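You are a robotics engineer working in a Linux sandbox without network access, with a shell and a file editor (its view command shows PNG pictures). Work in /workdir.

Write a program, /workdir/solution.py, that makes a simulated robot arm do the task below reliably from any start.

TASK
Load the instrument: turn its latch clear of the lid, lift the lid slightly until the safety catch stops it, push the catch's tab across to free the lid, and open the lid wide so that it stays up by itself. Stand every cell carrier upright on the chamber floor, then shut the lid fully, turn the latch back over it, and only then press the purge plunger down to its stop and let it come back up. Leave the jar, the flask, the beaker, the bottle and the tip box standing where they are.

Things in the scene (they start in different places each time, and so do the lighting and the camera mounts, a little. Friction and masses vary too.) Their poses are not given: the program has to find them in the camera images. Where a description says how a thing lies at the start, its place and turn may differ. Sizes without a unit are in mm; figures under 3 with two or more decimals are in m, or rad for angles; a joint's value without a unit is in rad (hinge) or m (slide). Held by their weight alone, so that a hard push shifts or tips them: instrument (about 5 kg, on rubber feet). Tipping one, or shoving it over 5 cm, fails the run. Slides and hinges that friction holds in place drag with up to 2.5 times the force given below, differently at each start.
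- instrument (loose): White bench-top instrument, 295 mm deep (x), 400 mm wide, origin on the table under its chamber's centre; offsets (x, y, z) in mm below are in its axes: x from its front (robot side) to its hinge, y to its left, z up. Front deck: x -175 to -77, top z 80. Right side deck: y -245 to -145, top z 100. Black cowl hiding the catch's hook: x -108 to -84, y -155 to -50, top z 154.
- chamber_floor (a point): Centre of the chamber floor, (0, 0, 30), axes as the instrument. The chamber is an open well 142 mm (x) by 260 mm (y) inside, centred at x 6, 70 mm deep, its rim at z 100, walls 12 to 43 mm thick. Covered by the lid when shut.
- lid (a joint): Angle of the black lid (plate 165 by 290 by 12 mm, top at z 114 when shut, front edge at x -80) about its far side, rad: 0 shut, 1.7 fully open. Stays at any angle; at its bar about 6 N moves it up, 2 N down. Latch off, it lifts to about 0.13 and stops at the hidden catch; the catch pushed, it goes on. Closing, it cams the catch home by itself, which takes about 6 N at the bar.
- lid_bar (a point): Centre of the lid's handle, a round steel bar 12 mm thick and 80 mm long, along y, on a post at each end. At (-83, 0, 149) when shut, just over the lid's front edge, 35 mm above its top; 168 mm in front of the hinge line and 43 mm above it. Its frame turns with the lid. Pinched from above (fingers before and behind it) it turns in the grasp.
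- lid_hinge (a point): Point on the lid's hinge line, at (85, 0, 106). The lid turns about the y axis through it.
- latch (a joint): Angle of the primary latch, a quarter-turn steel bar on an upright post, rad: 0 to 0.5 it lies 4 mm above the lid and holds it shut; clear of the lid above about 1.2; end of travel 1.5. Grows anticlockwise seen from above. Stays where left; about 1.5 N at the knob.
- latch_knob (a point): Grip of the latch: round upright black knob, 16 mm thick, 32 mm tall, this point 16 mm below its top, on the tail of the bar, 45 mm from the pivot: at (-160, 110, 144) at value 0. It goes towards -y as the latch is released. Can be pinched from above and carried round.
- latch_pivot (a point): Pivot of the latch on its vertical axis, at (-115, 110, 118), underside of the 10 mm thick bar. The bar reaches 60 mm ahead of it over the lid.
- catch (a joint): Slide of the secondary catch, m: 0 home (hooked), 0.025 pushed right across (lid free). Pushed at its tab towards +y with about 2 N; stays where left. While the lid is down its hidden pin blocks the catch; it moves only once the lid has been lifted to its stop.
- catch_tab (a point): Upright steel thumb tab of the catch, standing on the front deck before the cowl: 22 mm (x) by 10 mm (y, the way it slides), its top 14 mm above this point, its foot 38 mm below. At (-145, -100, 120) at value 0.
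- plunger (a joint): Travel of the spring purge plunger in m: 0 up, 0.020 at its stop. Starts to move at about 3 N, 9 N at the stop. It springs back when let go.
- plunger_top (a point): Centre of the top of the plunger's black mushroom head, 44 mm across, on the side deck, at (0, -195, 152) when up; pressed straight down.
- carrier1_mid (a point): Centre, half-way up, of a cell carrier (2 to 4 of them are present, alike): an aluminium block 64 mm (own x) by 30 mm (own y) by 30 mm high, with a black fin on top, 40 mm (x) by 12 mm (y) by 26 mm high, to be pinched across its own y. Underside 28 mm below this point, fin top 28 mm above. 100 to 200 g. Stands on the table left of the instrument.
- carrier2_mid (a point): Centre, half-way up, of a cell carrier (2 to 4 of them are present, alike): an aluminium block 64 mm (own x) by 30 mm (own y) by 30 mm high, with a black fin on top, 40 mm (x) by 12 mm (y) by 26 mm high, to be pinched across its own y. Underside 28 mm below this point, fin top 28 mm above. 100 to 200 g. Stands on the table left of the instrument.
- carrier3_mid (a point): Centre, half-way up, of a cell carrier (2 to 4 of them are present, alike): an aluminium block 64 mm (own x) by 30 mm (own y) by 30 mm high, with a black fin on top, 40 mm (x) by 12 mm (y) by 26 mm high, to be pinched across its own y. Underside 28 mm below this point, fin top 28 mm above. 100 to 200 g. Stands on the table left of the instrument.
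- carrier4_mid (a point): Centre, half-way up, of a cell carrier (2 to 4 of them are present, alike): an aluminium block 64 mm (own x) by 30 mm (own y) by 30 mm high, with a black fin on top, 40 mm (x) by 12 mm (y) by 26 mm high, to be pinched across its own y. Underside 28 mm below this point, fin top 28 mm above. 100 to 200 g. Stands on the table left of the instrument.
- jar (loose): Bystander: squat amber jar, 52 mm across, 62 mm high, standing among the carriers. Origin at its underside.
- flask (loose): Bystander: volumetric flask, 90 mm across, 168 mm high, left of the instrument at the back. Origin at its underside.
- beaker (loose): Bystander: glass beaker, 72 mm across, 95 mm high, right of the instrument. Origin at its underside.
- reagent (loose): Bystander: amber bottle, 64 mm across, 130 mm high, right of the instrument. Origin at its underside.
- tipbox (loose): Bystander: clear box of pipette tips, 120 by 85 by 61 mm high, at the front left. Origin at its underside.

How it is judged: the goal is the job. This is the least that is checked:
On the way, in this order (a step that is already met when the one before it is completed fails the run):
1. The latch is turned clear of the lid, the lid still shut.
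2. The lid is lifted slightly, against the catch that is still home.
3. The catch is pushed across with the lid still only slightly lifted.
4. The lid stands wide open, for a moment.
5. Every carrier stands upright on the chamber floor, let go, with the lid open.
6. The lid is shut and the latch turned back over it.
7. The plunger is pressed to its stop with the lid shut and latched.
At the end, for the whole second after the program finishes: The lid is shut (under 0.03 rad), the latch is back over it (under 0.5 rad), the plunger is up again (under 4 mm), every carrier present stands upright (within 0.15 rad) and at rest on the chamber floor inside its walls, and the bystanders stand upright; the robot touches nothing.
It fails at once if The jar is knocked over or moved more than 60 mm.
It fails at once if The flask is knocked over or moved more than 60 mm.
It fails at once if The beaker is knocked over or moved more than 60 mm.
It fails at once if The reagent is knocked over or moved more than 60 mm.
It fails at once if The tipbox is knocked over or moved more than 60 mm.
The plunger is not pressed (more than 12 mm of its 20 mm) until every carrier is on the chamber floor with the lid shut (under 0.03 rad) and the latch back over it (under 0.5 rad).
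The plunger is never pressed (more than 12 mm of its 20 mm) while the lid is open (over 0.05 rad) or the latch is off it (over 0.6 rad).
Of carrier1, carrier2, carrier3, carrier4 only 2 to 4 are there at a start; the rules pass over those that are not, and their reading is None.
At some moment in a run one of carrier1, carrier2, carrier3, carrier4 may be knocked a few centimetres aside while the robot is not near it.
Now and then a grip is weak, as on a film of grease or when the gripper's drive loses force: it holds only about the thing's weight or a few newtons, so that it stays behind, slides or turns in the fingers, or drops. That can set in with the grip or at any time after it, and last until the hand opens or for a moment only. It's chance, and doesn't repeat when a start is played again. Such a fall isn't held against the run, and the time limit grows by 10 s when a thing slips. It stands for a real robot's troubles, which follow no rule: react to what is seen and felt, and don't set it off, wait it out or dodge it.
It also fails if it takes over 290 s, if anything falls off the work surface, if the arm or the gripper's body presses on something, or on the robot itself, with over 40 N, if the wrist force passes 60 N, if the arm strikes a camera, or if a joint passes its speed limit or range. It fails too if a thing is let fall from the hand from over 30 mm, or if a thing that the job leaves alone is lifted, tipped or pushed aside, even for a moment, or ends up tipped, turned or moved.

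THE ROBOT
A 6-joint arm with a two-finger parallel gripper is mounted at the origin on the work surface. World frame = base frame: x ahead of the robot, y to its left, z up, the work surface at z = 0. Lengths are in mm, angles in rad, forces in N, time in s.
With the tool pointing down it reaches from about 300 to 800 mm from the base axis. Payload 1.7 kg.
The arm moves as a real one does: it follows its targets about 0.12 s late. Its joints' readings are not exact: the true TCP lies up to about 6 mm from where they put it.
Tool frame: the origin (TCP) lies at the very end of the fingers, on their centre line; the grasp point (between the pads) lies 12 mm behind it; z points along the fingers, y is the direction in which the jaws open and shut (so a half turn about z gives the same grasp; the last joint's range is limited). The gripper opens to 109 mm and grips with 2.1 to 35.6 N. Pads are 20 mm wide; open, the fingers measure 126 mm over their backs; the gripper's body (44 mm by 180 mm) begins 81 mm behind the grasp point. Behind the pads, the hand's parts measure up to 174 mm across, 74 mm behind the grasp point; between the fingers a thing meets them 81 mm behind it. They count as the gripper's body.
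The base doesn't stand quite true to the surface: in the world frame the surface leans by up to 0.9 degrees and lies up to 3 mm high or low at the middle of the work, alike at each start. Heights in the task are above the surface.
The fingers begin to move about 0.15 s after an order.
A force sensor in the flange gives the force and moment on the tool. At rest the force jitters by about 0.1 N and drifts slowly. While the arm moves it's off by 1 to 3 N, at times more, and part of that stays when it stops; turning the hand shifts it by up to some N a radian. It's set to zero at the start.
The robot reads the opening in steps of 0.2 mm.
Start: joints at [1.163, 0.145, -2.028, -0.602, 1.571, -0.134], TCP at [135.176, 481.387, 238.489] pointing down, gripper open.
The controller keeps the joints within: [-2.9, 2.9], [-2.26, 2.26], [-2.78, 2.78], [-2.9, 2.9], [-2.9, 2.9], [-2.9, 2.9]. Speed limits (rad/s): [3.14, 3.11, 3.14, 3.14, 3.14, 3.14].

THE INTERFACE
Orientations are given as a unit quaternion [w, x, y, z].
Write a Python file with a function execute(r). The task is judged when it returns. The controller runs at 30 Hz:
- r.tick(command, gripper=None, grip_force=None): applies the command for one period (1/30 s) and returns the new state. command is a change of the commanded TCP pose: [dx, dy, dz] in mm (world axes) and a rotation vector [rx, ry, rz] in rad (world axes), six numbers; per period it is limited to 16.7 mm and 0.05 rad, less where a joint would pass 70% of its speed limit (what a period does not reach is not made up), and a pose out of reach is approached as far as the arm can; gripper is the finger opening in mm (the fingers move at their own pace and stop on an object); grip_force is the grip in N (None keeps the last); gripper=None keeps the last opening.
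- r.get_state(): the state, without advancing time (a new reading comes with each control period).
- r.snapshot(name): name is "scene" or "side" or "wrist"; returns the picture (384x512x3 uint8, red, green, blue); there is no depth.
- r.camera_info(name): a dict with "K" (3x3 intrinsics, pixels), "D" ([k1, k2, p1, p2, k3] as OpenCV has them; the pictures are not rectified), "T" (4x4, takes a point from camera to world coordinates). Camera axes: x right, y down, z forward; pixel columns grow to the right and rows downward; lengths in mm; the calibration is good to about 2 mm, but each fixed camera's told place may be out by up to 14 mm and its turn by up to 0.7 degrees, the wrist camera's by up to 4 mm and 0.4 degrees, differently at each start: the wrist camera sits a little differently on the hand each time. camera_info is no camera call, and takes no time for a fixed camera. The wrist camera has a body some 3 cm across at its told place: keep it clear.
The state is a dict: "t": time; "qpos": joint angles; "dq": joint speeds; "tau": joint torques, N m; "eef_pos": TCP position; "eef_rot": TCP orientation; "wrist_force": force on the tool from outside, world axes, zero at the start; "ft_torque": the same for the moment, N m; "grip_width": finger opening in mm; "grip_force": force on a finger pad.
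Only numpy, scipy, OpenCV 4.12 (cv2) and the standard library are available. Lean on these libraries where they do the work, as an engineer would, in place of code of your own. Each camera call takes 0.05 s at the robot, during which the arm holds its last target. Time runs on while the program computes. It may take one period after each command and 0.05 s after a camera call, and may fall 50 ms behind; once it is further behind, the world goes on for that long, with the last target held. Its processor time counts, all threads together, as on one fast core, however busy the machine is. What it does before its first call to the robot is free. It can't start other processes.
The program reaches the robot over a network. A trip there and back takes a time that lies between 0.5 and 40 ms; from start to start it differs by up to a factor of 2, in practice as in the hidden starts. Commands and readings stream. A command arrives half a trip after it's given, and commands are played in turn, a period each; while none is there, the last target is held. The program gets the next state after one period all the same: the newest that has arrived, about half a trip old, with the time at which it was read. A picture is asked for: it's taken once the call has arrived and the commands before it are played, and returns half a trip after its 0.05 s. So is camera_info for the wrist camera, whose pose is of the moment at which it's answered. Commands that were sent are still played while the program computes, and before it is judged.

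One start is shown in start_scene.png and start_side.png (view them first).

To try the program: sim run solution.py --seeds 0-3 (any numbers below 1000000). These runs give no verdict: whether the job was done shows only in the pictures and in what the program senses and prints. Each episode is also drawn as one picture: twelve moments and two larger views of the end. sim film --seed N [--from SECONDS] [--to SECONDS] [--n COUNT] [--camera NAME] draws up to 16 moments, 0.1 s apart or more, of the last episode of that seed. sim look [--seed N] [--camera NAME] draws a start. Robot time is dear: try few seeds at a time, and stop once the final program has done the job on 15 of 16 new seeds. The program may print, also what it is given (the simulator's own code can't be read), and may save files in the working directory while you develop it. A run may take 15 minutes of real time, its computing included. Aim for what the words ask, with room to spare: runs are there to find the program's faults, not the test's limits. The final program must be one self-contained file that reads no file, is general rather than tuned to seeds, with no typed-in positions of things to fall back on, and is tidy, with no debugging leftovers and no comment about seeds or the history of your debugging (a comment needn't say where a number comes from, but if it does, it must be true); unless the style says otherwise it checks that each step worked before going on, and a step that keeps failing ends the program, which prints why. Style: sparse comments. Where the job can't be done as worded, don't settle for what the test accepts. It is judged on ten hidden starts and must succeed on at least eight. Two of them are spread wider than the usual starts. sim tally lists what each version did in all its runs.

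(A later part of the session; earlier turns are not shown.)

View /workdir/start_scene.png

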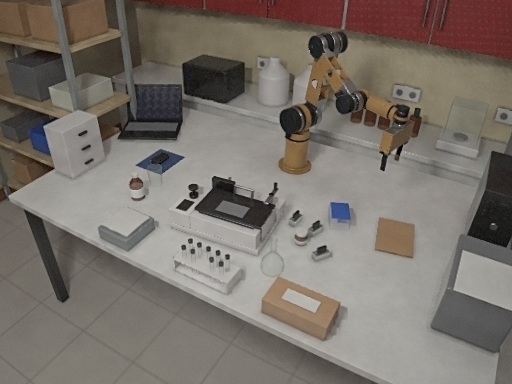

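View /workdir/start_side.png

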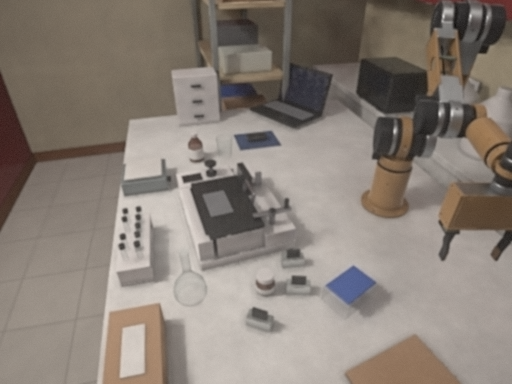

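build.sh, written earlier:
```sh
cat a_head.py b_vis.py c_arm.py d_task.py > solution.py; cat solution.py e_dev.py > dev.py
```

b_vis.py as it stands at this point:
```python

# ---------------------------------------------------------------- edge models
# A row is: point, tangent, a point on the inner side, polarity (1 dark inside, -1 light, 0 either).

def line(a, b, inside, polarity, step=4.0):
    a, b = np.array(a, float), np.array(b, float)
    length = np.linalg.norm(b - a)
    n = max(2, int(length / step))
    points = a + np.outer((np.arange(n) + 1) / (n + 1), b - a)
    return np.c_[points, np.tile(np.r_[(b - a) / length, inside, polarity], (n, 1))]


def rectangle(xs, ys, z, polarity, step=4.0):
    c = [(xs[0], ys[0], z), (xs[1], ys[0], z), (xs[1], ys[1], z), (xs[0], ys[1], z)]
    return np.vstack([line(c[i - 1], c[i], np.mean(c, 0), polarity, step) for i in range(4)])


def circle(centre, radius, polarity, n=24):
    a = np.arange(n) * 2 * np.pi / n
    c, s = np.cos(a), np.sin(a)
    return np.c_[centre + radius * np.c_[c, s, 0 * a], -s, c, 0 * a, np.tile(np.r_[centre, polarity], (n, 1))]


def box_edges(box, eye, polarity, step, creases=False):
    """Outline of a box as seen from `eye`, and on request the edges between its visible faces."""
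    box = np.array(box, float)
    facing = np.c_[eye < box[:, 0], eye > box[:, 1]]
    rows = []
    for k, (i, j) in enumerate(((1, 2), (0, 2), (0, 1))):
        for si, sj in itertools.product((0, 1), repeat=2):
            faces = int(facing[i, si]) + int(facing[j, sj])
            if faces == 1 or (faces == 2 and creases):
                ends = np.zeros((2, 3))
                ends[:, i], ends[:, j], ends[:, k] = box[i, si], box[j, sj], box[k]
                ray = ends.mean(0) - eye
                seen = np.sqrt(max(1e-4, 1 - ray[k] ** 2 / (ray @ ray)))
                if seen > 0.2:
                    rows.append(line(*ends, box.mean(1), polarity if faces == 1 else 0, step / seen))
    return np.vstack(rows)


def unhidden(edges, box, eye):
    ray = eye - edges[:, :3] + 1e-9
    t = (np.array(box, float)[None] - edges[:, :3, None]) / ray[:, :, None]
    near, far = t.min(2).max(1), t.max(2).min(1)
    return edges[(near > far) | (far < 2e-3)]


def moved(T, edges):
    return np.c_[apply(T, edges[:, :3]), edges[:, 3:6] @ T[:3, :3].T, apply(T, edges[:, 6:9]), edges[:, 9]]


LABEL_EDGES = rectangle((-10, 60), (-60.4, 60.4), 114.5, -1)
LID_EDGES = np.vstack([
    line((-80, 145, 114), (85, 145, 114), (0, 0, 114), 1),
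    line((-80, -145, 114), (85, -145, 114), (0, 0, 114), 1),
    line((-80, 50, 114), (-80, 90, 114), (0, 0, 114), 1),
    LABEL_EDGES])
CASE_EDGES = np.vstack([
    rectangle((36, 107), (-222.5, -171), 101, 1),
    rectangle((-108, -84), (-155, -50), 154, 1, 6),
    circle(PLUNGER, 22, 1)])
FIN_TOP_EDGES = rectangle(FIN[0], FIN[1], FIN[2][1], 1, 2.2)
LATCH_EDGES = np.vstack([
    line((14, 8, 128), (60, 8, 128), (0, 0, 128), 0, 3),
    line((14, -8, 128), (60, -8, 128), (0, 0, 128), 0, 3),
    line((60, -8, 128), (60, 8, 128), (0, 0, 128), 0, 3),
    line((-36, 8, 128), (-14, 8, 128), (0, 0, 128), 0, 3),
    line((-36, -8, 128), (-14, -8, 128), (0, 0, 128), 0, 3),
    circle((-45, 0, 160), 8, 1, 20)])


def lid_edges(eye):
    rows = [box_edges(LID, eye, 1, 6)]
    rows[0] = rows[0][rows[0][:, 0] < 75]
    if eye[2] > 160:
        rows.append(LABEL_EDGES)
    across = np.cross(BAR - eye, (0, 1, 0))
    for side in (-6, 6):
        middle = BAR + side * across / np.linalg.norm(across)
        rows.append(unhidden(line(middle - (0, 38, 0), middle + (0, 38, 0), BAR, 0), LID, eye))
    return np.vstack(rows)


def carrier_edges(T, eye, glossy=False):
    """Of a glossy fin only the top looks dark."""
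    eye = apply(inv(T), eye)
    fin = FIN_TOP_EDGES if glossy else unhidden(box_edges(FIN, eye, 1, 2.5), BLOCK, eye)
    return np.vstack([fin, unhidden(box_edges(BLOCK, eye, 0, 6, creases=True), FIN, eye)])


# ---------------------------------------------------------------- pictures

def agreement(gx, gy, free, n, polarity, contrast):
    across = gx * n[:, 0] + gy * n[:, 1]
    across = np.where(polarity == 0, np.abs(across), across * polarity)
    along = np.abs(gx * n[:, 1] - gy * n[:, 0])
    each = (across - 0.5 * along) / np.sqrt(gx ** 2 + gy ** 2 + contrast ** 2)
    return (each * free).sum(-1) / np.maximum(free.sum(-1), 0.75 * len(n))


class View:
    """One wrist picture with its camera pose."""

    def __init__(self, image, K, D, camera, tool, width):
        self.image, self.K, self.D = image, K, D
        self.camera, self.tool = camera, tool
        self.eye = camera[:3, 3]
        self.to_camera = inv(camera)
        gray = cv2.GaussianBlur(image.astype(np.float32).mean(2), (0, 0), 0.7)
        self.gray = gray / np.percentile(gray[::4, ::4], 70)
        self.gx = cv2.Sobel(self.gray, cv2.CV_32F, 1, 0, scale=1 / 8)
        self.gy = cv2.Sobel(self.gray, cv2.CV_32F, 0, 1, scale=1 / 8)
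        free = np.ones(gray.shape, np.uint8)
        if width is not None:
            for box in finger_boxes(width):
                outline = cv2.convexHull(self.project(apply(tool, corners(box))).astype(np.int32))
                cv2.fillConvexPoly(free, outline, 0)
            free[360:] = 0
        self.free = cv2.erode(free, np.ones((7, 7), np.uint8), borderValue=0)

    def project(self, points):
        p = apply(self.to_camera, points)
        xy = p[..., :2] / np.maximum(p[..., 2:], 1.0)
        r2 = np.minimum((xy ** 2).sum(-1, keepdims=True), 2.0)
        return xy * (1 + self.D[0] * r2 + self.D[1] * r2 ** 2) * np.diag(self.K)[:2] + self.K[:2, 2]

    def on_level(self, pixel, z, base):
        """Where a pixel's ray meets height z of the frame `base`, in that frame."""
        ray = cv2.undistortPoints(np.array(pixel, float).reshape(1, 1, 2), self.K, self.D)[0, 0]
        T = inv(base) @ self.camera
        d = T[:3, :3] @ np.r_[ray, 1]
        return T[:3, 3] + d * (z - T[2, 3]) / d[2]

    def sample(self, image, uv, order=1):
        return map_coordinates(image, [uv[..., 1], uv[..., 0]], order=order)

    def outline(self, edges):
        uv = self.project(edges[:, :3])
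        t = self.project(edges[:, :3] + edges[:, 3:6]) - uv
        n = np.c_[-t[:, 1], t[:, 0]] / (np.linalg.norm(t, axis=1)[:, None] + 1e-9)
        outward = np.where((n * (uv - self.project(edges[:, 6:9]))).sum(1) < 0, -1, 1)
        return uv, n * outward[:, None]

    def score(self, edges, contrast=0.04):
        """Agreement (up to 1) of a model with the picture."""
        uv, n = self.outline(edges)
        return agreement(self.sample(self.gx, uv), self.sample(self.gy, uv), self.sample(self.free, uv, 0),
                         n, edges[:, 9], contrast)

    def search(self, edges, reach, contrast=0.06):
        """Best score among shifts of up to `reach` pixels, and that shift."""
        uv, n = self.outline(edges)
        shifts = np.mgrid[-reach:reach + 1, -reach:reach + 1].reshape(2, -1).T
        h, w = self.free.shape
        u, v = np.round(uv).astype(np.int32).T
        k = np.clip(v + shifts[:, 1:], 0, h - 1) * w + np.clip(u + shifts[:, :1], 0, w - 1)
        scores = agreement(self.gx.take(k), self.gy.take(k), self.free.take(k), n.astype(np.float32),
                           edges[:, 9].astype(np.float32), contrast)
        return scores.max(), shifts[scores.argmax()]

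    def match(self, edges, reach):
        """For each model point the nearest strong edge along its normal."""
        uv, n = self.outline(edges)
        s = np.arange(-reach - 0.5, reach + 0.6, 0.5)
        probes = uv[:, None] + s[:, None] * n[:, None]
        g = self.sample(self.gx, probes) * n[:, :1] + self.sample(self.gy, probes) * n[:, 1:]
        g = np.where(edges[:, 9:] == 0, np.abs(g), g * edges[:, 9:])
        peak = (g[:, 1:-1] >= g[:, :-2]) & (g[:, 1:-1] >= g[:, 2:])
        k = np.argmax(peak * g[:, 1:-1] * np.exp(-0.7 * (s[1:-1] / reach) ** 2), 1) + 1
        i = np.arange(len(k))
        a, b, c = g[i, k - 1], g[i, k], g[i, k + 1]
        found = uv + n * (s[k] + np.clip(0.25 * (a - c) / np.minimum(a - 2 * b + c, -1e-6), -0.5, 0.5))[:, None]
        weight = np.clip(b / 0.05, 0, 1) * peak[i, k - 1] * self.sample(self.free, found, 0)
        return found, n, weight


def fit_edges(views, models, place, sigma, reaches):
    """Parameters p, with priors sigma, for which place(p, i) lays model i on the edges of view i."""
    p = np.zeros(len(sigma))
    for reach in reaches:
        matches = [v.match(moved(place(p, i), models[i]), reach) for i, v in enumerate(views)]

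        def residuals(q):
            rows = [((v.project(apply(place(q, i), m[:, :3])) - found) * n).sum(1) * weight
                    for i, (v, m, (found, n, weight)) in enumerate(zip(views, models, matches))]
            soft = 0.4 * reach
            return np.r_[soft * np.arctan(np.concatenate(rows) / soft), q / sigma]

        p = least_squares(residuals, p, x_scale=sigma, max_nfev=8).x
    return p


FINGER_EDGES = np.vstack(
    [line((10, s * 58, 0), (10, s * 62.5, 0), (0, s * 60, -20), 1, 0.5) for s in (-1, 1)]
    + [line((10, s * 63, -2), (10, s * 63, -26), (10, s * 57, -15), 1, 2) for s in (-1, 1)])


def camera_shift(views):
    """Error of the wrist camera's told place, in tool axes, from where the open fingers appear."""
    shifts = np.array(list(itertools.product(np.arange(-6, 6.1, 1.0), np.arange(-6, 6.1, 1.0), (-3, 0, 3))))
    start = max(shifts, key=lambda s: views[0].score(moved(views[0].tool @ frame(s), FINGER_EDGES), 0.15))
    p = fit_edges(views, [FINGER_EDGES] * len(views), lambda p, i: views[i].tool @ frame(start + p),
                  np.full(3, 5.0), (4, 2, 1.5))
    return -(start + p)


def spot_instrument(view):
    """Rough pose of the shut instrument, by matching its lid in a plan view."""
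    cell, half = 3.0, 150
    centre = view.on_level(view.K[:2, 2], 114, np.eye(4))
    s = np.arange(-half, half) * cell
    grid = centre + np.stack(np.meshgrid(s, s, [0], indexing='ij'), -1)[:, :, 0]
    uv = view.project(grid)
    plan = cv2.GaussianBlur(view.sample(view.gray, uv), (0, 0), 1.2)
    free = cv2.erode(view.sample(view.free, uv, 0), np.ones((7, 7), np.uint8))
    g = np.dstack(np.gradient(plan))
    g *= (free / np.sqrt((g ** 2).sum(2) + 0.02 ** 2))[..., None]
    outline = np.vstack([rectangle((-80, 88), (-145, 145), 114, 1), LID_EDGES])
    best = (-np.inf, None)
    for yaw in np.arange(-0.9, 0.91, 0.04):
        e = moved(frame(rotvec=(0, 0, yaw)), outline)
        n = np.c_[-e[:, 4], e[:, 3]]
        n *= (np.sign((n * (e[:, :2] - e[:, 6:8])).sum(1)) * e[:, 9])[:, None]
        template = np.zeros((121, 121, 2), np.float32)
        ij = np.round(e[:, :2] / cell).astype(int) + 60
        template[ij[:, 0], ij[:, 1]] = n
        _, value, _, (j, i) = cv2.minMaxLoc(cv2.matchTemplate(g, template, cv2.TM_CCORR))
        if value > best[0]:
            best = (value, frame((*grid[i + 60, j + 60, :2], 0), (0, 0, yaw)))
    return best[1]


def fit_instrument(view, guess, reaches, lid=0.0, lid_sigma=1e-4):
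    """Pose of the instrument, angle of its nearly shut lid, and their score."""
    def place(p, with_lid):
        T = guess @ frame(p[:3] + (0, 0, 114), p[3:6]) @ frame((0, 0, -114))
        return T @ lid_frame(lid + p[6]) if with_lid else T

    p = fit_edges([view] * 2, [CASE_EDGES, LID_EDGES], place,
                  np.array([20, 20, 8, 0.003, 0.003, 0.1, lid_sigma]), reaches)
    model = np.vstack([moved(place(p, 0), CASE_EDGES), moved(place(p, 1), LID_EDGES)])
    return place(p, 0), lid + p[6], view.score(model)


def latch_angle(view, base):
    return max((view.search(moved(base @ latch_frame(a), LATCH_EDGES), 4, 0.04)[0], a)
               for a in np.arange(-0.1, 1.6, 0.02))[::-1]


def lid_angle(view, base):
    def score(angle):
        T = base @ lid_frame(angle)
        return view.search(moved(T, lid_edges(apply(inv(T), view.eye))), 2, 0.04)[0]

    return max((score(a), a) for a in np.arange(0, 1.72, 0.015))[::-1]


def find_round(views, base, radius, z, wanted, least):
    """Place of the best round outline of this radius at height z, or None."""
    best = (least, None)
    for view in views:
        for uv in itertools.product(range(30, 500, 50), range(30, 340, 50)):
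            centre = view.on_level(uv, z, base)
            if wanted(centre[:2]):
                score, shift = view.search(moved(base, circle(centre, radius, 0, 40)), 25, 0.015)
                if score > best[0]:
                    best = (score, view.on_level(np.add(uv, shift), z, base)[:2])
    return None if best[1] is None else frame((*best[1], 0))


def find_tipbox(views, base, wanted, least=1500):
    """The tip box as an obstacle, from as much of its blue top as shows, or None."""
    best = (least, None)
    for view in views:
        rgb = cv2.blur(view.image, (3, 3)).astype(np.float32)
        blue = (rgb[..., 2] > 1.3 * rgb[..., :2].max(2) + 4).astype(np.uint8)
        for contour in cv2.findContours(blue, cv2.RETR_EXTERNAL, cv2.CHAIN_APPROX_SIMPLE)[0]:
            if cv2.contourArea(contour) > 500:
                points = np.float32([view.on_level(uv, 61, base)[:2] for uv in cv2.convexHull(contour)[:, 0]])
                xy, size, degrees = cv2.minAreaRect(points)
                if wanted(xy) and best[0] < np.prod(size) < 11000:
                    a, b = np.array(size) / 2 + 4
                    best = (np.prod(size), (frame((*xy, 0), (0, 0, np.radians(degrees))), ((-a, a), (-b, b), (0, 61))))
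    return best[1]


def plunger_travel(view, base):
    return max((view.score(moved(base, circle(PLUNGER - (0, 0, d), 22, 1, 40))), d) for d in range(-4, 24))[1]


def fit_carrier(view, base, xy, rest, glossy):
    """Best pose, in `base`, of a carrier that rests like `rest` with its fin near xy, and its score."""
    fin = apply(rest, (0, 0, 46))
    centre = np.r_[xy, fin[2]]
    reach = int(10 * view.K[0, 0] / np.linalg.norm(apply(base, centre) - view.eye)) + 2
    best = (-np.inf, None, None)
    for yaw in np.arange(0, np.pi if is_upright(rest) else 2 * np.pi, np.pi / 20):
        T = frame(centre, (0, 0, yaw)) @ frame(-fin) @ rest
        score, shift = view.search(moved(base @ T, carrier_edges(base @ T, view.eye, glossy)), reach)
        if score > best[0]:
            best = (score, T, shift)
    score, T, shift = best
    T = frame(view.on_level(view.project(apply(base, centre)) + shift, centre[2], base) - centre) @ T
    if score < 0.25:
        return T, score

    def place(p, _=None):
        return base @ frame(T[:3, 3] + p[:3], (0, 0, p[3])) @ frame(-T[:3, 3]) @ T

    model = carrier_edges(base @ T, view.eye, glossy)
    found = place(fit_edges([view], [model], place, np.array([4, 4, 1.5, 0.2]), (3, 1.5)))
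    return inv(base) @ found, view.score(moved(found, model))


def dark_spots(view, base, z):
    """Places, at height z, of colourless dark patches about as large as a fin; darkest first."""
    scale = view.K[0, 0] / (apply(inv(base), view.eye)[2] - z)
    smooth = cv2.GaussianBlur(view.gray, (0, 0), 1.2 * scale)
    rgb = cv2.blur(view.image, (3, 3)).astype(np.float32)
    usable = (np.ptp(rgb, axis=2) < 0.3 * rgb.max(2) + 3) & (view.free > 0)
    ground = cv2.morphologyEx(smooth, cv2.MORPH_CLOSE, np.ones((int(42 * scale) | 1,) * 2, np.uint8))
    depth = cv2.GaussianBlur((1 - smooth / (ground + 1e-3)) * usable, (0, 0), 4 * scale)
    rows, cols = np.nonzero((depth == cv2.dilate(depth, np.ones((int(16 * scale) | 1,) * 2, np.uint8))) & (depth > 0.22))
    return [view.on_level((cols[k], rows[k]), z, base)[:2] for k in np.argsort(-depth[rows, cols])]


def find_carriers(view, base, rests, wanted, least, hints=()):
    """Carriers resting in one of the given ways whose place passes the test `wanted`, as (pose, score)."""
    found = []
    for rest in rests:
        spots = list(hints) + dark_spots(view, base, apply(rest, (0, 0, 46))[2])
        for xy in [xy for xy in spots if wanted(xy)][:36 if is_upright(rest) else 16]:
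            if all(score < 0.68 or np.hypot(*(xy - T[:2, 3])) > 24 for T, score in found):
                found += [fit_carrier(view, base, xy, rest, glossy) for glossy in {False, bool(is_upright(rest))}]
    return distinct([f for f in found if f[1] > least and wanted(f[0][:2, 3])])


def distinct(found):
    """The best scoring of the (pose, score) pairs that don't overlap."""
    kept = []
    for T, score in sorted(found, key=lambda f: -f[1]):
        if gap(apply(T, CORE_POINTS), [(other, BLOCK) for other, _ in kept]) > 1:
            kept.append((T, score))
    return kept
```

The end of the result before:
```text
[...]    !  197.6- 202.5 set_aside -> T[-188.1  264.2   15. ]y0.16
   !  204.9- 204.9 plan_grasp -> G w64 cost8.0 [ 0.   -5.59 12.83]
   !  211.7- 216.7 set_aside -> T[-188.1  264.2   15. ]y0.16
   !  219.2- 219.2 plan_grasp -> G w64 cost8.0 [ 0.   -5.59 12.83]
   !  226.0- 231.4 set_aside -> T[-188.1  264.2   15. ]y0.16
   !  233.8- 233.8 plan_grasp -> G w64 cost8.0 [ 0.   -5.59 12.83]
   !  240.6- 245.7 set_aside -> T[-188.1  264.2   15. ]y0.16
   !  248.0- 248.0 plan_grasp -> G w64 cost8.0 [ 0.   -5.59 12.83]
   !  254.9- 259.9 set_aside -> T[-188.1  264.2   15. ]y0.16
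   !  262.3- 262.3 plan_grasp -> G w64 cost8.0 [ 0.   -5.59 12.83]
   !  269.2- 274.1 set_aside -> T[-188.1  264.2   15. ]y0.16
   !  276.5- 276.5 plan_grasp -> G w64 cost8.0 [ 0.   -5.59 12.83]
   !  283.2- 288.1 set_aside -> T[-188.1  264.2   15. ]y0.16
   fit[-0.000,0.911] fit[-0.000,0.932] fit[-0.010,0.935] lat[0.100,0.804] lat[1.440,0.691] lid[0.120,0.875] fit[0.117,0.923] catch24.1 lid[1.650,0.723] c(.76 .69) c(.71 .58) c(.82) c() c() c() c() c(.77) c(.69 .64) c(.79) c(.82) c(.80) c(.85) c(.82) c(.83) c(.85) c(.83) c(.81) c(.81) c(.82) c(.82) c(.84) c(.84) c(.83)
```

```bash
cd /workdir; sed -n 28,62p d/runs/231650_86877.txt | cut -c1-170; python3 -c "
exec(open('vw.py').read())
L,V=load('231443');L2,V2=load('231650');print([round(v['t']) for v in V]);show([V[12],V[13],V[17],V[18],V[19],V2[15],V2[16],V2[17],V[-3]],range(9),3,1.3)
F=np.array([np.linalg.norm(x[3]) for x in L2]);print(L2[F.argmax()][0],F.max(),[round(x[0]) for x,f in zip(L2,F) if f>22]);trace(L2,L2[F.argmax()][0]-.5,L2[F.argmax()][0]+.3,2)"
```

View /workdir/d/m.png

```text
  40.6-  44.5 swing_lid -> done lid 1.640
  47.7-  47.7 lid_angle -> [1.650,0.723] v7
  34.3-  47.7 open_lid -> None 
  51.7-  51.7 find_carriers -> [[T[-237.6  313.7   -0.1]y0.40,0.769],[T[-107.4  435.9   -0.2]y0.54,0.690]] v9
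  51.7-  51.7 find_carriers -> [[T[-241.3  312.6   -0.4]y0.35,0.711],[T[-108.3  435.6   -0.1]y0.57,0.582]] v9
  51.7-  51.7 find_round -> T[-159.1  358.2    0. ]y0.00 v9
  51.7-  51.7 find_round -> T[ 67.7 323.3   0. ]y0.00 v9
  55.7-  55.7 find_carriers -> [[T[-239.4  312.1   -1.2]y0.39,0.828]] v10
  55.7-  55.7 find_round -> T[-157.7  357.9    0. ]y0.00 v10
  55.7-  55.7 plan_grasp -> G w12 cost0.0 [ 0.  0. 35.] 
  57.2-  58.4 feel -> done drag med 0.1 max 0.7 F[-0.2  -0.91 -0.36] w25.0 at [-239.8  312.6   42.1]
  58.4-  59.6 feel -> stopped drag med 0.5 max 6.2 F[-0.3   0.32  3.79] w25.0 at [-238.3  313.5   30.7]
  59.8-  60.3 pinch -> True F[0.85 0.7  2.4 ]
  60.3-  61.1 feel -> done drag med 1.6 max 2.3 F[-0.66 -0.04 -2.13] w11.8 at [-238.7  313.4   58.1]
  55.7-  61.1 pick -> True 
  61.1-  61.1 way_round -> [] 
62.3 FORCED DROP -> lost at y=298
  63.5-  64.7 put_down -> True 
  61.1-  64.7 stow -> T[-12. -72.  30.]y0.00 
  66.3-  66.3 find_carriers -> [] v11
  66.3-  66.3 find_carriers -> [] v11
  67.8-  67.8 find_carriers -> [] v12
  67.8-  67.8 find_carriers -> [] v12
  72.7-  72.7 find_carriers -> [[T[-107.1  435.9   -0.2]y0.55,0.772]] v14
  72.7-  72.7 find_carriers -> [[T[-153.6  236.9   14.5]y0.17,0.696],[T[-107.8  435.4   -0.4]y0.54,0.648]] v14
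  76.7-  76.7 find_carriers -> [[T[-151.4  235.8   13.4]y0.17,0.795]] v15
  76.7-  76.7 find_round -> T[-157.4  357.1    0. ]y0.00 v15
  76.7-  76.7 plan_grasp -> G w64 cost15.4 [ 0. -6. 15.] 
  79.7-  80.9 feel -> done drag med 0.0 max 1.0 F[-0.56  0.33 -0.59] w80.0 at [-149.2  221.3   15.8]
  80.9-  82.2 feel -> stopped drag med 0.0 max 26.9 F[0.15 0.31 3.61] w80.0 at [-148.   221.7    0.6]
  82.4-  82.9 pinch -> True F[0.47 0.04 0.88]
  82.9-  83.7 feel -> done drag med 1.5 max 2.5 F[-0.62  0.01 -1.5 ] w63.8 at [-148.9  221.6   27.9]
  76.7-  83.7 pick -> True 
  85.0-  86.6 feel -> done drag med -0.1 max 0.8 F[-0.03  0.46 -0.04] w63.8 at [-187.3  249.2   22.7]
  86.6-  88.2 feel -> stopped drag med 0.1 max 7.6 F[ 0.04 -1.05  2.51] w63.8 at [-183.5  250.5    5.4]
[1, 3, 6, 7, 9, 17, 28, 49, 51, 52, 55, 63, 76, 78, 82, 83, 88, 100, 102, 106, 107, 111, 114, 118, 120, 123, 127, 129]
82.1167 65.68713112381596 [82, 82, 82, 82, 82, 82, 97, 97, 97, 97, 97, 97, 97, 97, 111, 111, 111, 111, 111, 111, 111, 111, 125, 125, 125, 125, 125, 125, 125, 139, 139, 139, 139, 139, 139, 139, 139, 153, 153, 153, 153, 153, 153, 167, 167, 168, 168, 168, 168, 182, 182, 182, 182, 182, 182, 196, 196, 196, 196, 196, 196, 196, 210, 210, 210, 210, 210, 210, 210, 224, 224, 224, 224, 224, 224, 224, 224, 239, 239, 239, 239, 239, 239, 239, 239, 253, 253, 253, 253, 253, 253, 267, 267, 268, 268, 268, 268, 268, 281, 281, 281, 282, 282, 282, 282, 282]
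81.62 [486.7 128.9   2.5] [0.2 0.5 2.6] [-0.2  0.3  0.2] 80.0 0.0
81.68 [486.7 128.9   1.4] [0.2 0.5 2.7] [0.1 0.2 0.3] 80.0 0.0
81.75 [486.7 128.9   0.4] [0.2 0.5 2.7] [ 0.2 -0.2  0.8] 80.0 0.0
81.82 [486.7 128.9  -0.7] [0.2 0.5 2.7] [ 0.5 -0.2  0.2] 80.0 0.0
81.88 [486.7 128.9  -1.8] [0.2 0.5 2.7] [-0.4  0.2 -0.1] 80.0 0.0
81.95 [486.7 128.9  -2.8] [0.2 0.5 2.7] [0.  0.2 0.3] 80.0 0.0
82.02 [486.7 128.9  -3.9] [0.3 0.5 2.9] [-11.9  -1.   14.5] 80.0 7.0
82.08 [486.9 129.2  -2.8] [0.4 0.3 1.6] [-40.   -5.6  45.2] 79.8 22.5
82.15 [487.2 129.4  -1.1] [ 0.1  0.  -0.1] [-37.6  -5.1  44.9] 79.8 22.4
82.22 [486.7 129.3  -0.6] [ 0.6  0.1 -0.5] [-30.2  -4.2  30.7] 79.8 15.1
82.28 [486.2 129.2   0.2] [ 1.5  0.3 -1.2] [0.8 0.2 0.8] 80.0 0.8
82.35 [486.2 129.2   1.8] [ 1.6  0.3 -2.6] [ 0.  -0.1 -0.1] 80.0 0.0
```

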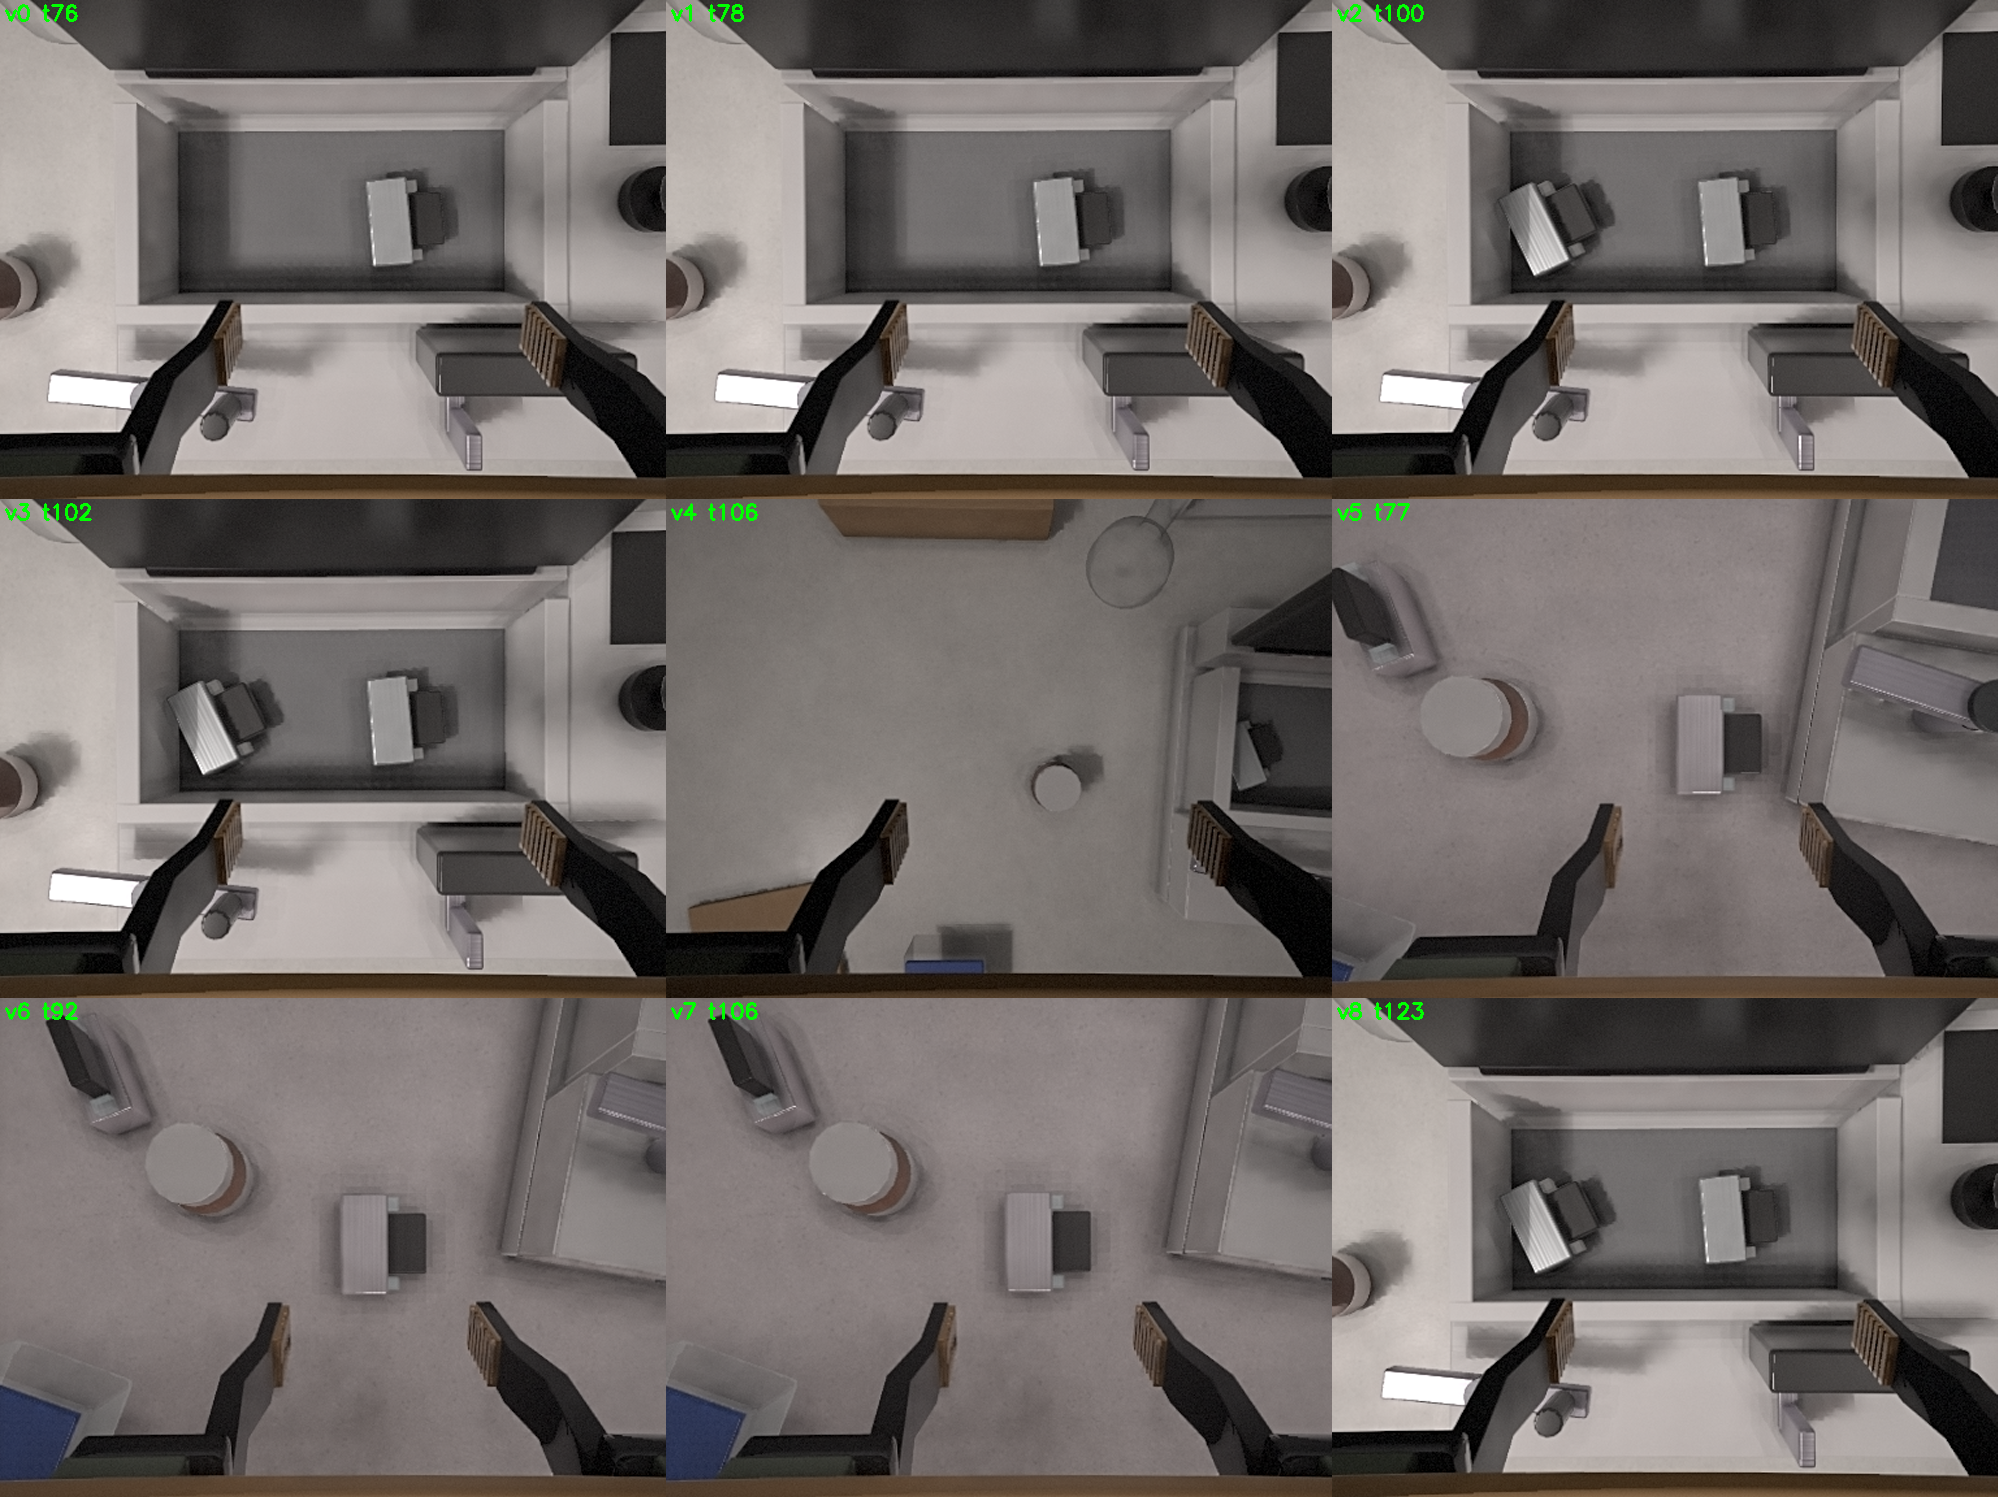

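```bash
cd /workdir; python3 - <<'E'
s=open('b_vis.py').read()
s=s.replace('''def fit_carrier(view, base, xy, rest, glossy):
    """Best pose, in `base`, of a carrier that rests like `rest` with its fin near xy, and its score."""
    fin = apply(rest, (0, 0, 46))
    centre = np.r_[xy, fin[2]]''','''def fit_carrier(view, base, centre, rest, anchor, glossy):
    """Best pose, and score, of a carrier that rests like `rest` with its point `anchor` near `centre`."""''')
s=s.replace("frame(-fin) @ rest","frame(-apply(rest, anchor)) @ rest")
a=s.index("def dark_spots");b=s.index("def distinct")
s=s[:a]+'''def spots(view, base, z, dark):
    """Places, at height z, of small colourless patches darker (or lighter) than their ground; clearest first."""
    scale = view.K[0, 0] / (apply(inv(base), view.eye)[2] - z)
    smooth = cv2.GaussianBlur(view.gray, (0, 0), 1.2 * scale) + 1e-3
    rgb = cv2.blur(view.image, (3, 3)).astype(np.float32)
    usable = (np.ptp(rgb, axis=2) < 0.3 * rgb.max(2) + 3) & (view.free > 0)
    ground = cv2.morphologyEx(smooth, cv2.MORPH_CLOSE if dark else cv2.MORPH_OPEN,
                              np.ones((int(42 * scale) | 1,) * 2, np.uint8))
    contrast = 1 - np.minimum(smooth / ground, ground / smooth)
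    contrast = cv2.GaussianBlur(contrast * usable, (0, 0), (4 if dark else 10) * scale)
    peaks = contrast == cv2.dilate(contrast, np.ones((int(16 * scale) | 1,) * 2, np.uint8))
    rows, cols = np.nonzero(peaks & (contrast > (0.22 if dark else 0.1)))
    return [view.on_level((cols[k], rows[k]), z, base) for k in np.argsort(-contrast[rows, cols])]


def find_carriers(view, base, rests, wanted, least, hints=()):
    """Carriers resting in one of the given ways whose place passes the test `wanted`, as (pose, score)."""
    found = []
    for rest in rests:
        if is_upright(rest):
            cues = [((0, 0, 48), True, 30, (False, True))]
        else:
            cues = [((0, 15, 15), False, 6, (False,)), ((0, 6, 43), True, 10, (False,))]
        for anchor, dark, most, looks in cues:
            z = apply(rest, anchor)[2]
            places = [np.r_[xy, z] for xy in hints if is_upright(rest)] + spots(view, base, z, dark)
            for p in [p for p in places if wanted(p[:2])][:most]:
                if all(score < 0.68 or np.hypot(*(p - T[:3, 3])[:2]) > 24 for T, score in found):
                    found += [fit_carrier(view, base, p, rest, anchor, glossy) for glossy in looks]
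    return distinct([f for f in found if f[1] > least and wanted(f[0][:2, 3])])


'''+s[b:]
open('b_vis.py','w').write(s)
E
sh build.sh; cat > t8.py <<'E'
exec(open('vw.py').read())
for key,ii in (('231443',(12,17,18,23)),('230917',(-8,-7,-6,-5,-4)),('229850',(19,21)),('229833',(15,17))):
  L,V=load(key)
  for i in ii:
    v=View(*V[i]['args']);B=V[i]['base']
    if abs(apply(inv(B),v.eye)[1])>20 or abs(apply(inv(B),v.eye)[2]-400)>20:continue
    t=time.time();F=find_carriers(v,B,[raised(UPRIGHT,30),raised(ON_SIDE,30)],in_chamber,.3)
    print(key,i,[(*C[:3,3].round().tolist(),round(float(yaw_of(C)),2),round(float(sc),2)) for C,sc in F],round(time.time()-t,1))
E
python3 t8.py
```

```text
231443 12 [(-57.0, -30.0, 30.0, 1.57, 0.48), (-12.0, -21.0, 45.0, 0.09, 0.46), (-40.0, 104.0, 30.0, -0.0, 0.37), (-56.0, -118.0, 30.0, 1.44, 0.37), (29.0, 105.0, 30.0, -0.0, 0.37), (-57.0, 47.0, 30.0, 1.57, 0.36)] 3.0
231443 17 [(-57.0, -30.0, 30.0, 1.57, 0.5), (-18.0, 73.0, 30.0, 0.45, 0.46), (-11.0, -22.0, 45.0, -0.0, 0.42), (-24.0, 117.0, 45.0, 0.46, 0.39), (-56.0, -98.0, 30.0, 1.57, 0.37)] 3.7
231443 18 [(-11.0, -21.0, 45.0, 0.07, 0.46), (-57.0, -29.0, 30.0, 1.56, 0.46), (-40.0, 104.0, 30.0, 0.01, 0.42), (-12.0, 93.0, 45.0, 0.47, 0.4), (-55.0, -105.0, 30.0, 1.51, 0.34), (-16.0, -89.0, 45.0, -1.57, 0.31)] 3.4
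230917 -7 [(-10.0, 33.0, 29.0, 0.0, 0.95), (-13.0, -19.0, 30.0, 0.01, 0.95), (-12.0, -71.0, 29.0, -0.02, 0.88), (-11.0, 71.0, 45.0, 3.13, 0.59), (-61.0, -70.0, 30.0, 1.6, 0.36), (-1.0, -105.0, 30.0, 0.01, 0.36)] 3.7
229850 19 [(-11.0, -20.0, 30.0, 0.0, 0.93), (-12.0, 32.0, 29.0, 0.01, 0.91), (-12.0, -72.0, 30.0, 0.01, 0.79), (-39.0, 105.0, 30.0, -0.01, 0.38)] 4.1
229850 21 [(-11.0, -20.0, 30.0, 0.0, 0.93), (-12.0, 33.0, 29.0, -0.0, 0.92), (-10.0, 84.0, 29.0, 0.0, 0.8), (-12.0, -72.0, 30.0, 0.02, 0.8), (-39.0, -105.0, 30.0, 0.0, 0.31)] 4.5
229833 15 [(-12.0, -20.0, 30.0, -0.01, 0.92), (-11.0, 32.0, 29.0, -0.01, 0.87), (-13.0, -72.0, 30.0, -0.01, 0.81), (-61.0, -117.0, 30.0, 1.58, 0.38), (-8.0, -106.0, 30.0, -0.0, 0.36), (58.0, 15.0, 45.0, -1.57, 0.32)] 3.3
229833 17 [(-12.0, -20.0, 29.0, -0.01, 0.92), (-11.0, 32.0, 29.0, -0.01, 0.89), (-12.0, -72.0, 30.0, -0.0, 0.81), (-10.0, 84.0, 29.0, -0.01, 0.77), (-61.0, -117.0, 30.0, 1.57, 0.36), (-13.0, -106.0, 30.0, -0.0, 0.34)] 3.9
```

```bash
cd /workdir; cat > t9.py <<'E'
exec(open('vw.py').read())
out=[]
for key,i in (('231443',17),('230917',-7)):
    L,V=load(key);v=View(*V[i]['args']);B=V[i]['base']
    F=find_carriers(v,B,[raised(ON_SIDE,30)],in_chamber,.38);print([(C[:3,3],s) for C,s in F]);print([p.round() for p in spots(v,B,60,False) if in_chamber(p)])
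    out.append(draw(v,[moved(B@C,carrier_edges(B@C,v.eye)) for C,s in F],5)[400:1200,550:2050])
cv2.imwrite('d/m.png',np.vstack(out))
E
python3 t9.py
```

View /workdir/d/m.png

```text
[(array([-10.735, -22.332,  44.911]), np.float64(0.42260900024458625)), (array([-23.633, 116.939,  45.211]), np.float64(0.3896186402919394))]
[array([-25.,  98.,  60.]), array([-24., -39.,  60.]), array([73., 27., 60.])]
[(array([-13.833, -27.655,  45.758]), np.float64(0.6730450788245889)), (array([-12.196,  -4.189,  44.943]), np.float64(0.6100051930596437)), (array([-10.96 ,  70.755,  45.159]), np.float64(0.5934902978199661)), (array([-14.878,  27.897,  45.293]), np.float64(0.5550739576115175)), (array([-9.356, 18.036, 44.261]), np.float64(0.5362370409229946)), (array([-14.852, -88.699,  44.927]), np.float64(0.39116064024442115))]
[array([-22.,  31.,  60.]), array([-24., -20.,  60.]), array([-28.,  83.,  60.]), array([-32., -70.,  60.]), array([  5., -70.,  60.]), array([67., -9., 60.]), array([67., 33., 60.]), array([67., 86., 60.])]
```

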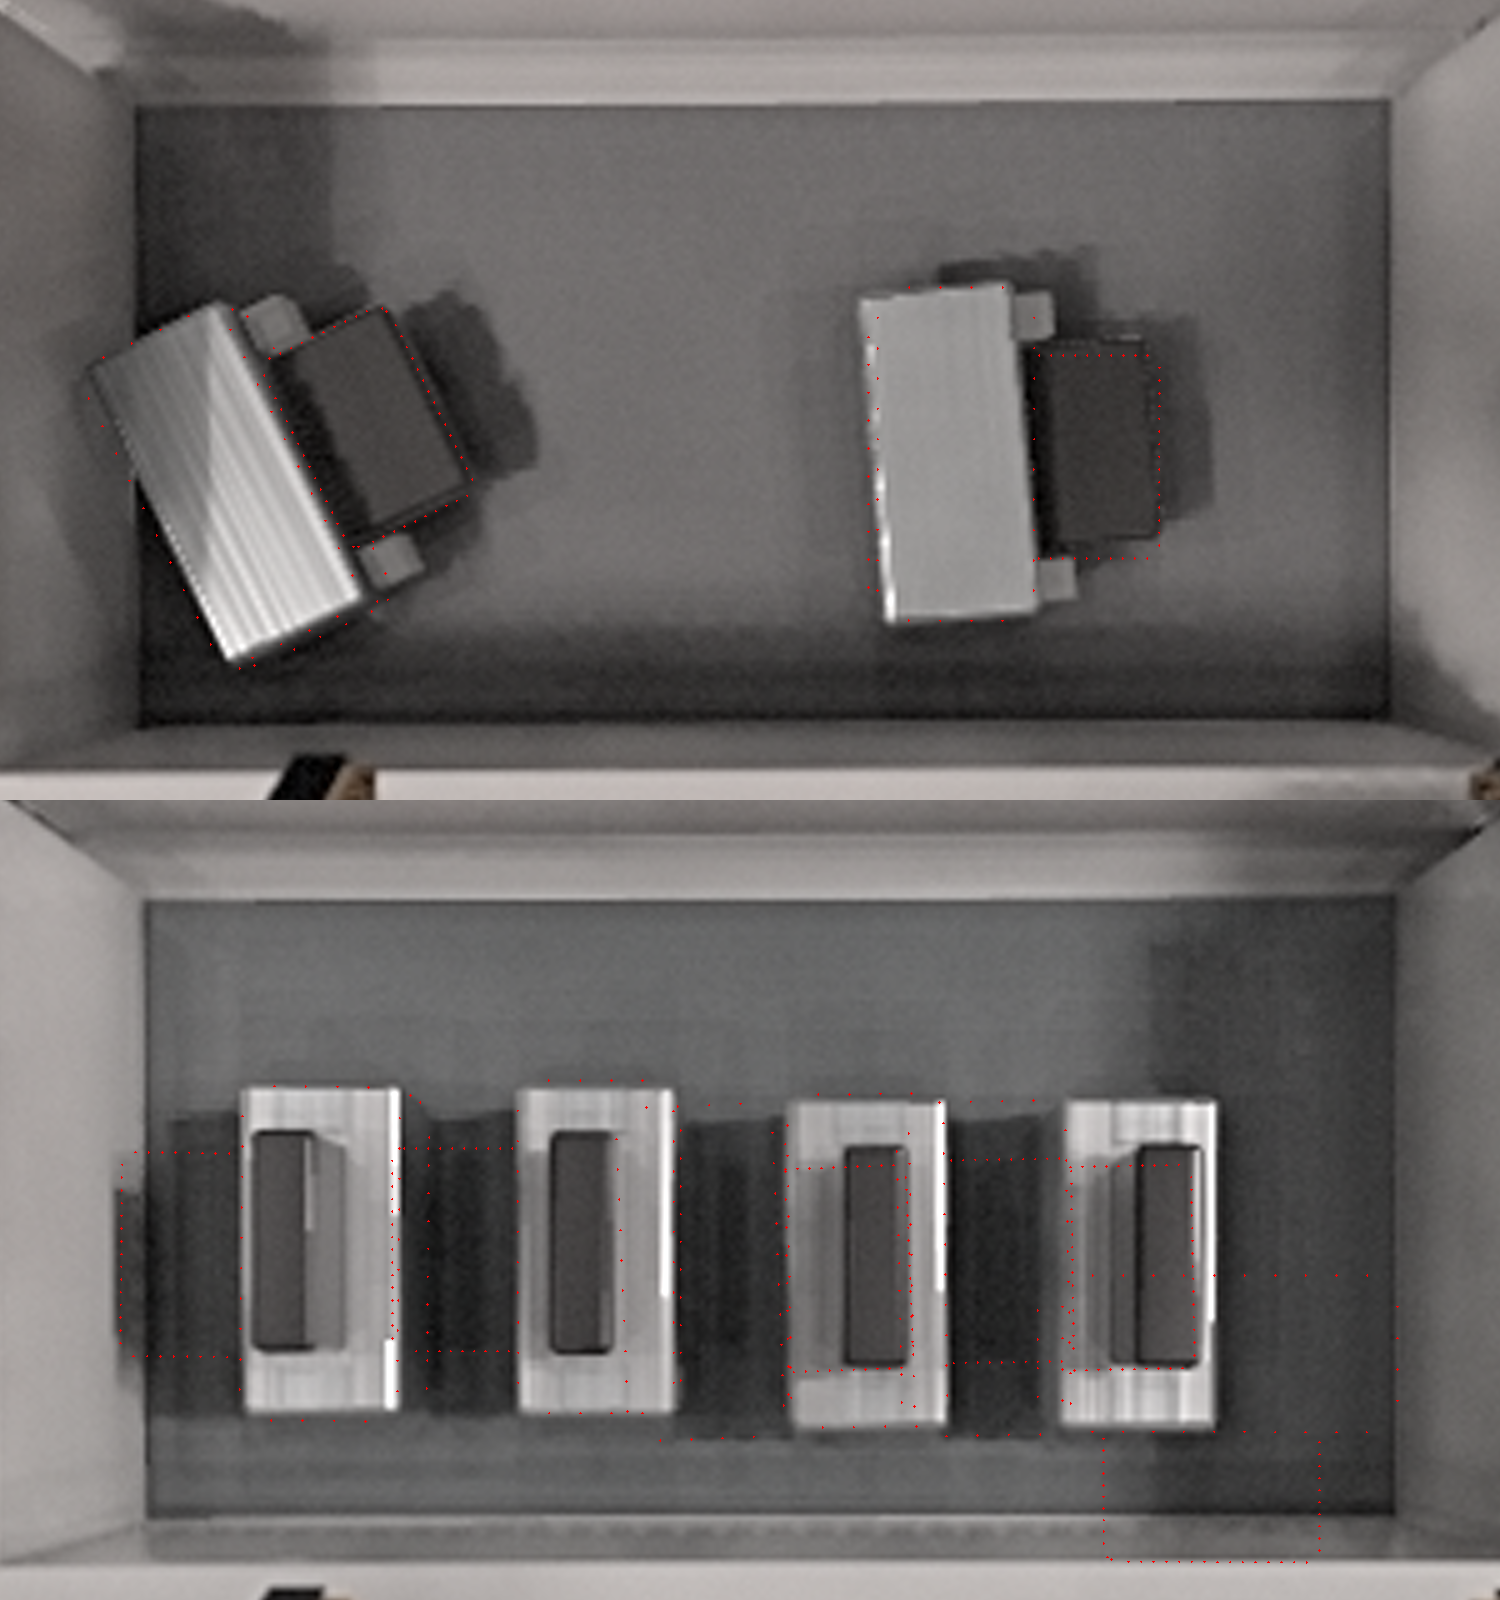

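```bash
cd /workdir; python3 - <<'E'
s=open('b_vis.py').read()
a=s.index("def carrier_edges");b=s.index("# ---------------------------------------------------------------- pictures")
s=s[:a]+'''def flank_edges(polarity):
    """The upward faces of a lying carrier: block, studs and fin. `polarity` is that of its bare metal."""
    rows = [rectangle(BLOCK[0], (-30, 0), 15, polarity, 3), line((-20, -30, 15), (20, -30, 15), (0, 0, 15), -1, 3),
            line((-20, -56, 6), (20, -56, 6), (0, -43, 6), 0)]
    for s in (-1, 1):
        rows += [line((s * 20, -40, 6), (s * 20, -56, 6), (0, -43, 6), 0),
                 line((s * 21.5, -39, 4.5), (s * 30.5, -39, 4.5), (s * 26, -34, 4.5), polarity, 1.5),
                 line((s * 21.5, -33, 4.5), (s * 21.5, -39, 4.5), (s * 26, -34, 4.5), -1, 1.5)]
    return moved(frame(rotvec=(-np.pi / 2, 0, 0)), np.vstack(rows))


FLANK_ON_TABLE, FLANK_ON_FLOOR = flank_edges(0), flank_edges(-1)


def carrier_edges(T, eye, glossy=False):
    """Of a glossy fin only the top looks dark."""
    if not is_upright(T):
        return FLANK_ON_FLOOR if T[2, 3] > FLOOR else FLANK_ON_TABLE
    eye = apply(inv(T), eye)
    fin = FIN_TOP_EDGES if glossy else unhidden(box_edges(FIN, eye, 1, 2.5), BLOCK, eye)
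    return np.vstack([fin, unhidden(box_edges(BLOCK, eye, 0, 6, creases=True), FIN, eye)])


'''+s[b:]
s=s.replace("rest, anchor, glossy):\n","rest, anchor, slack, glossy):\n").replace("int(10 * view.K","int(slack * view.K")
a=s.index("        if is_upright(rest):\n            cues");b=s.index("    return distinct([f for")
s=s[:a]+'''        upright = is_upright(rest)
        fin, block = ((0, 0, 48), (0, 0, 30)) if upright else ((0, 6, 43), (0, 15, 15))
        for anchor, dark in ((fin, True), (block, False))[:2 if rest[2, 3] > 0 else 1]:
            z = apply(rest, anchor)[2]
            places = [np.r_[xy, z] for xy in hints if upright and dark] + spots(view, base, z, dark)
            for p in [p for p in places if wanted(p[:2])][:(20 if upright else 8) if dark else 6]:
                if all(score < 0.68 or np.hypot(*(p - T[:3, 3])[:2]) > 24 for T, score in found):
                    found += [fit_carrier(view, base, p, rest, anchor, 10 if dark else 18, glossy)
                              for glossy in ((False, True) if upright else (False,))]
    walls = [(np.eye(4), box) for box in CASING]
    found = [f for f in found if gap(apply(f[0], CORE_POINTS), walls) > -2]
'''+s[b:]
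s=s.replace('''"""The best scoring of the (pose, score) pairs that don't overlap."""''','''"""The best of the (pose, score) pairs that don't overlap; a clear upright one beats a lying one."""''')
s=s.replace("key=lambda f: -f[1])","key=lambda f: -f[1] - (f[1] > 0.65 and is_upright(f[0])))")
open('b_vis.py','w').write(s)
E
sh build.sh; cat >> t8.py <<'E'
L,V=load('231650')
for i in (13,14,15,16,17,20):
    v=View(*V[i]['args']);B=V[i]['base'];t=time.time();F=find_carriers(v,B,[UPRIGHT,ON_SIDE],lambda xy:xy[1]>165 and xy[1]<600,.4)
    print(i,[(*C[:3,3].round().tolist(),round(float(yaw_of(C)),2),round(float(sc),2)) for C,sc in F],round(time.time()-t,1))
E
sed -i 's/in_chamber,.3)/in_chamber,.38)/' t8.py; python3 t8.py
```

```text
231443 12 [(-12.0, -21.0, 44.0, 0.08, 0.82)] 3.3
231443 17 [(-12.0, -21.0, 44.0, 0.08, 0.82), (-23.0, 117.0, 44.0, 0.46, 0.73), (-54.0, 22.0, 30.0, 1.57, 0.39)] 3.9
231443 18 [(-12.0, -21.0, 44.0, 0.08, 0.81), (-24.0, 117.0, 44.0, 0.45, 0.74), (-54.0, 25.0, 30.0, 1.58, 0.39)] 3.9
230917 -7 [(-10.0, 33.0, 29.0, 0.0, 0.95), (-13.0, -19.0, 30.0, 0.01, 0.95), (-12.0, -71.0, 29.0, -0.02, 0.88), (-10.0, 86.0, 29.0, 0.0, 0.85)] 3.7
229850 19 [(-11.0, -20.0, 30.0, 0.0, 0.93), (-12.0, 32.0, 29.0, 0.01, 0.91), (-12.0, -72.0, 30.0, 0.01, 0.79)] 3.6
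229850 21 [(-11.0, -20.0, 30.0, 0.0, 0.93), (-12.0, 33.0, 29.0, -0.0, 0.92), (-10.0, 84.0, 29.0, 0.0, 0.8), (-12.0, -72.0, 30.0, 0.02, 0.8)] 4.1
229833 15 [(-12.0, -20.0, 30.0, -0.01, 0.92), (-11.0, 32.0, 29.0, -0.01, 0.87), (-13.0, -72.0, 30.0, -0.01, 0.81)] 3.2
229833 17 [(-12.0, -20.0, 29.0, -0.01, 0.92), (-11.0, 32.0, 29.0, -0.01, 0.89), (-12.0, -72.0, 30.0, -0.0, 0.81), (-10.0, 84.0, 29.0, -0.01, 0.77)] 3.6
13 [(-107.0, 436.0, -0.0, 0.55, 0.77), (207.0, 268.0, 15.0, -1.45, 0.46), (216.0, 200.0, 15.0, -1.44, 0.4)] 1.8
14 [(-155.0, 236.0, 14.0, 0.19, 0.78), (-108.0, 435.0, -0.0, 0.54, 0.65), (-376.0, 546.0, 15.0, -2.81, 0.41), (-116.0, 470.0, 15.0, 0.57, 0.4)] 1.9
15 [(-153.0, 236.0, 13.0, 0.19, 0.78), (-106.0, 434.0, -0.0, 0.54, 0.51)] 3.5
16 [(-187.0, 265.0, 13.0, 0.17, 0.78), (-105.0, 436.0, -2.0, 0.53, 0.58), (-182.0, 222.0, -1.0, 0.17, 0.44)] 3.5
17 [(-186.0, 266.0, 14.0, 0.16, 0.76), (-104.0, 436.0, -0.0, 0.53, 0.56), (-181.0, 223.0, -1.0, 0.17, 0.43)] 3.3
20 [(-187.0, 265.0, 13.0, 0.2, 0.82), (-106.0, 435.0, -1.0, 0.53, 0.6)] 3.5
```

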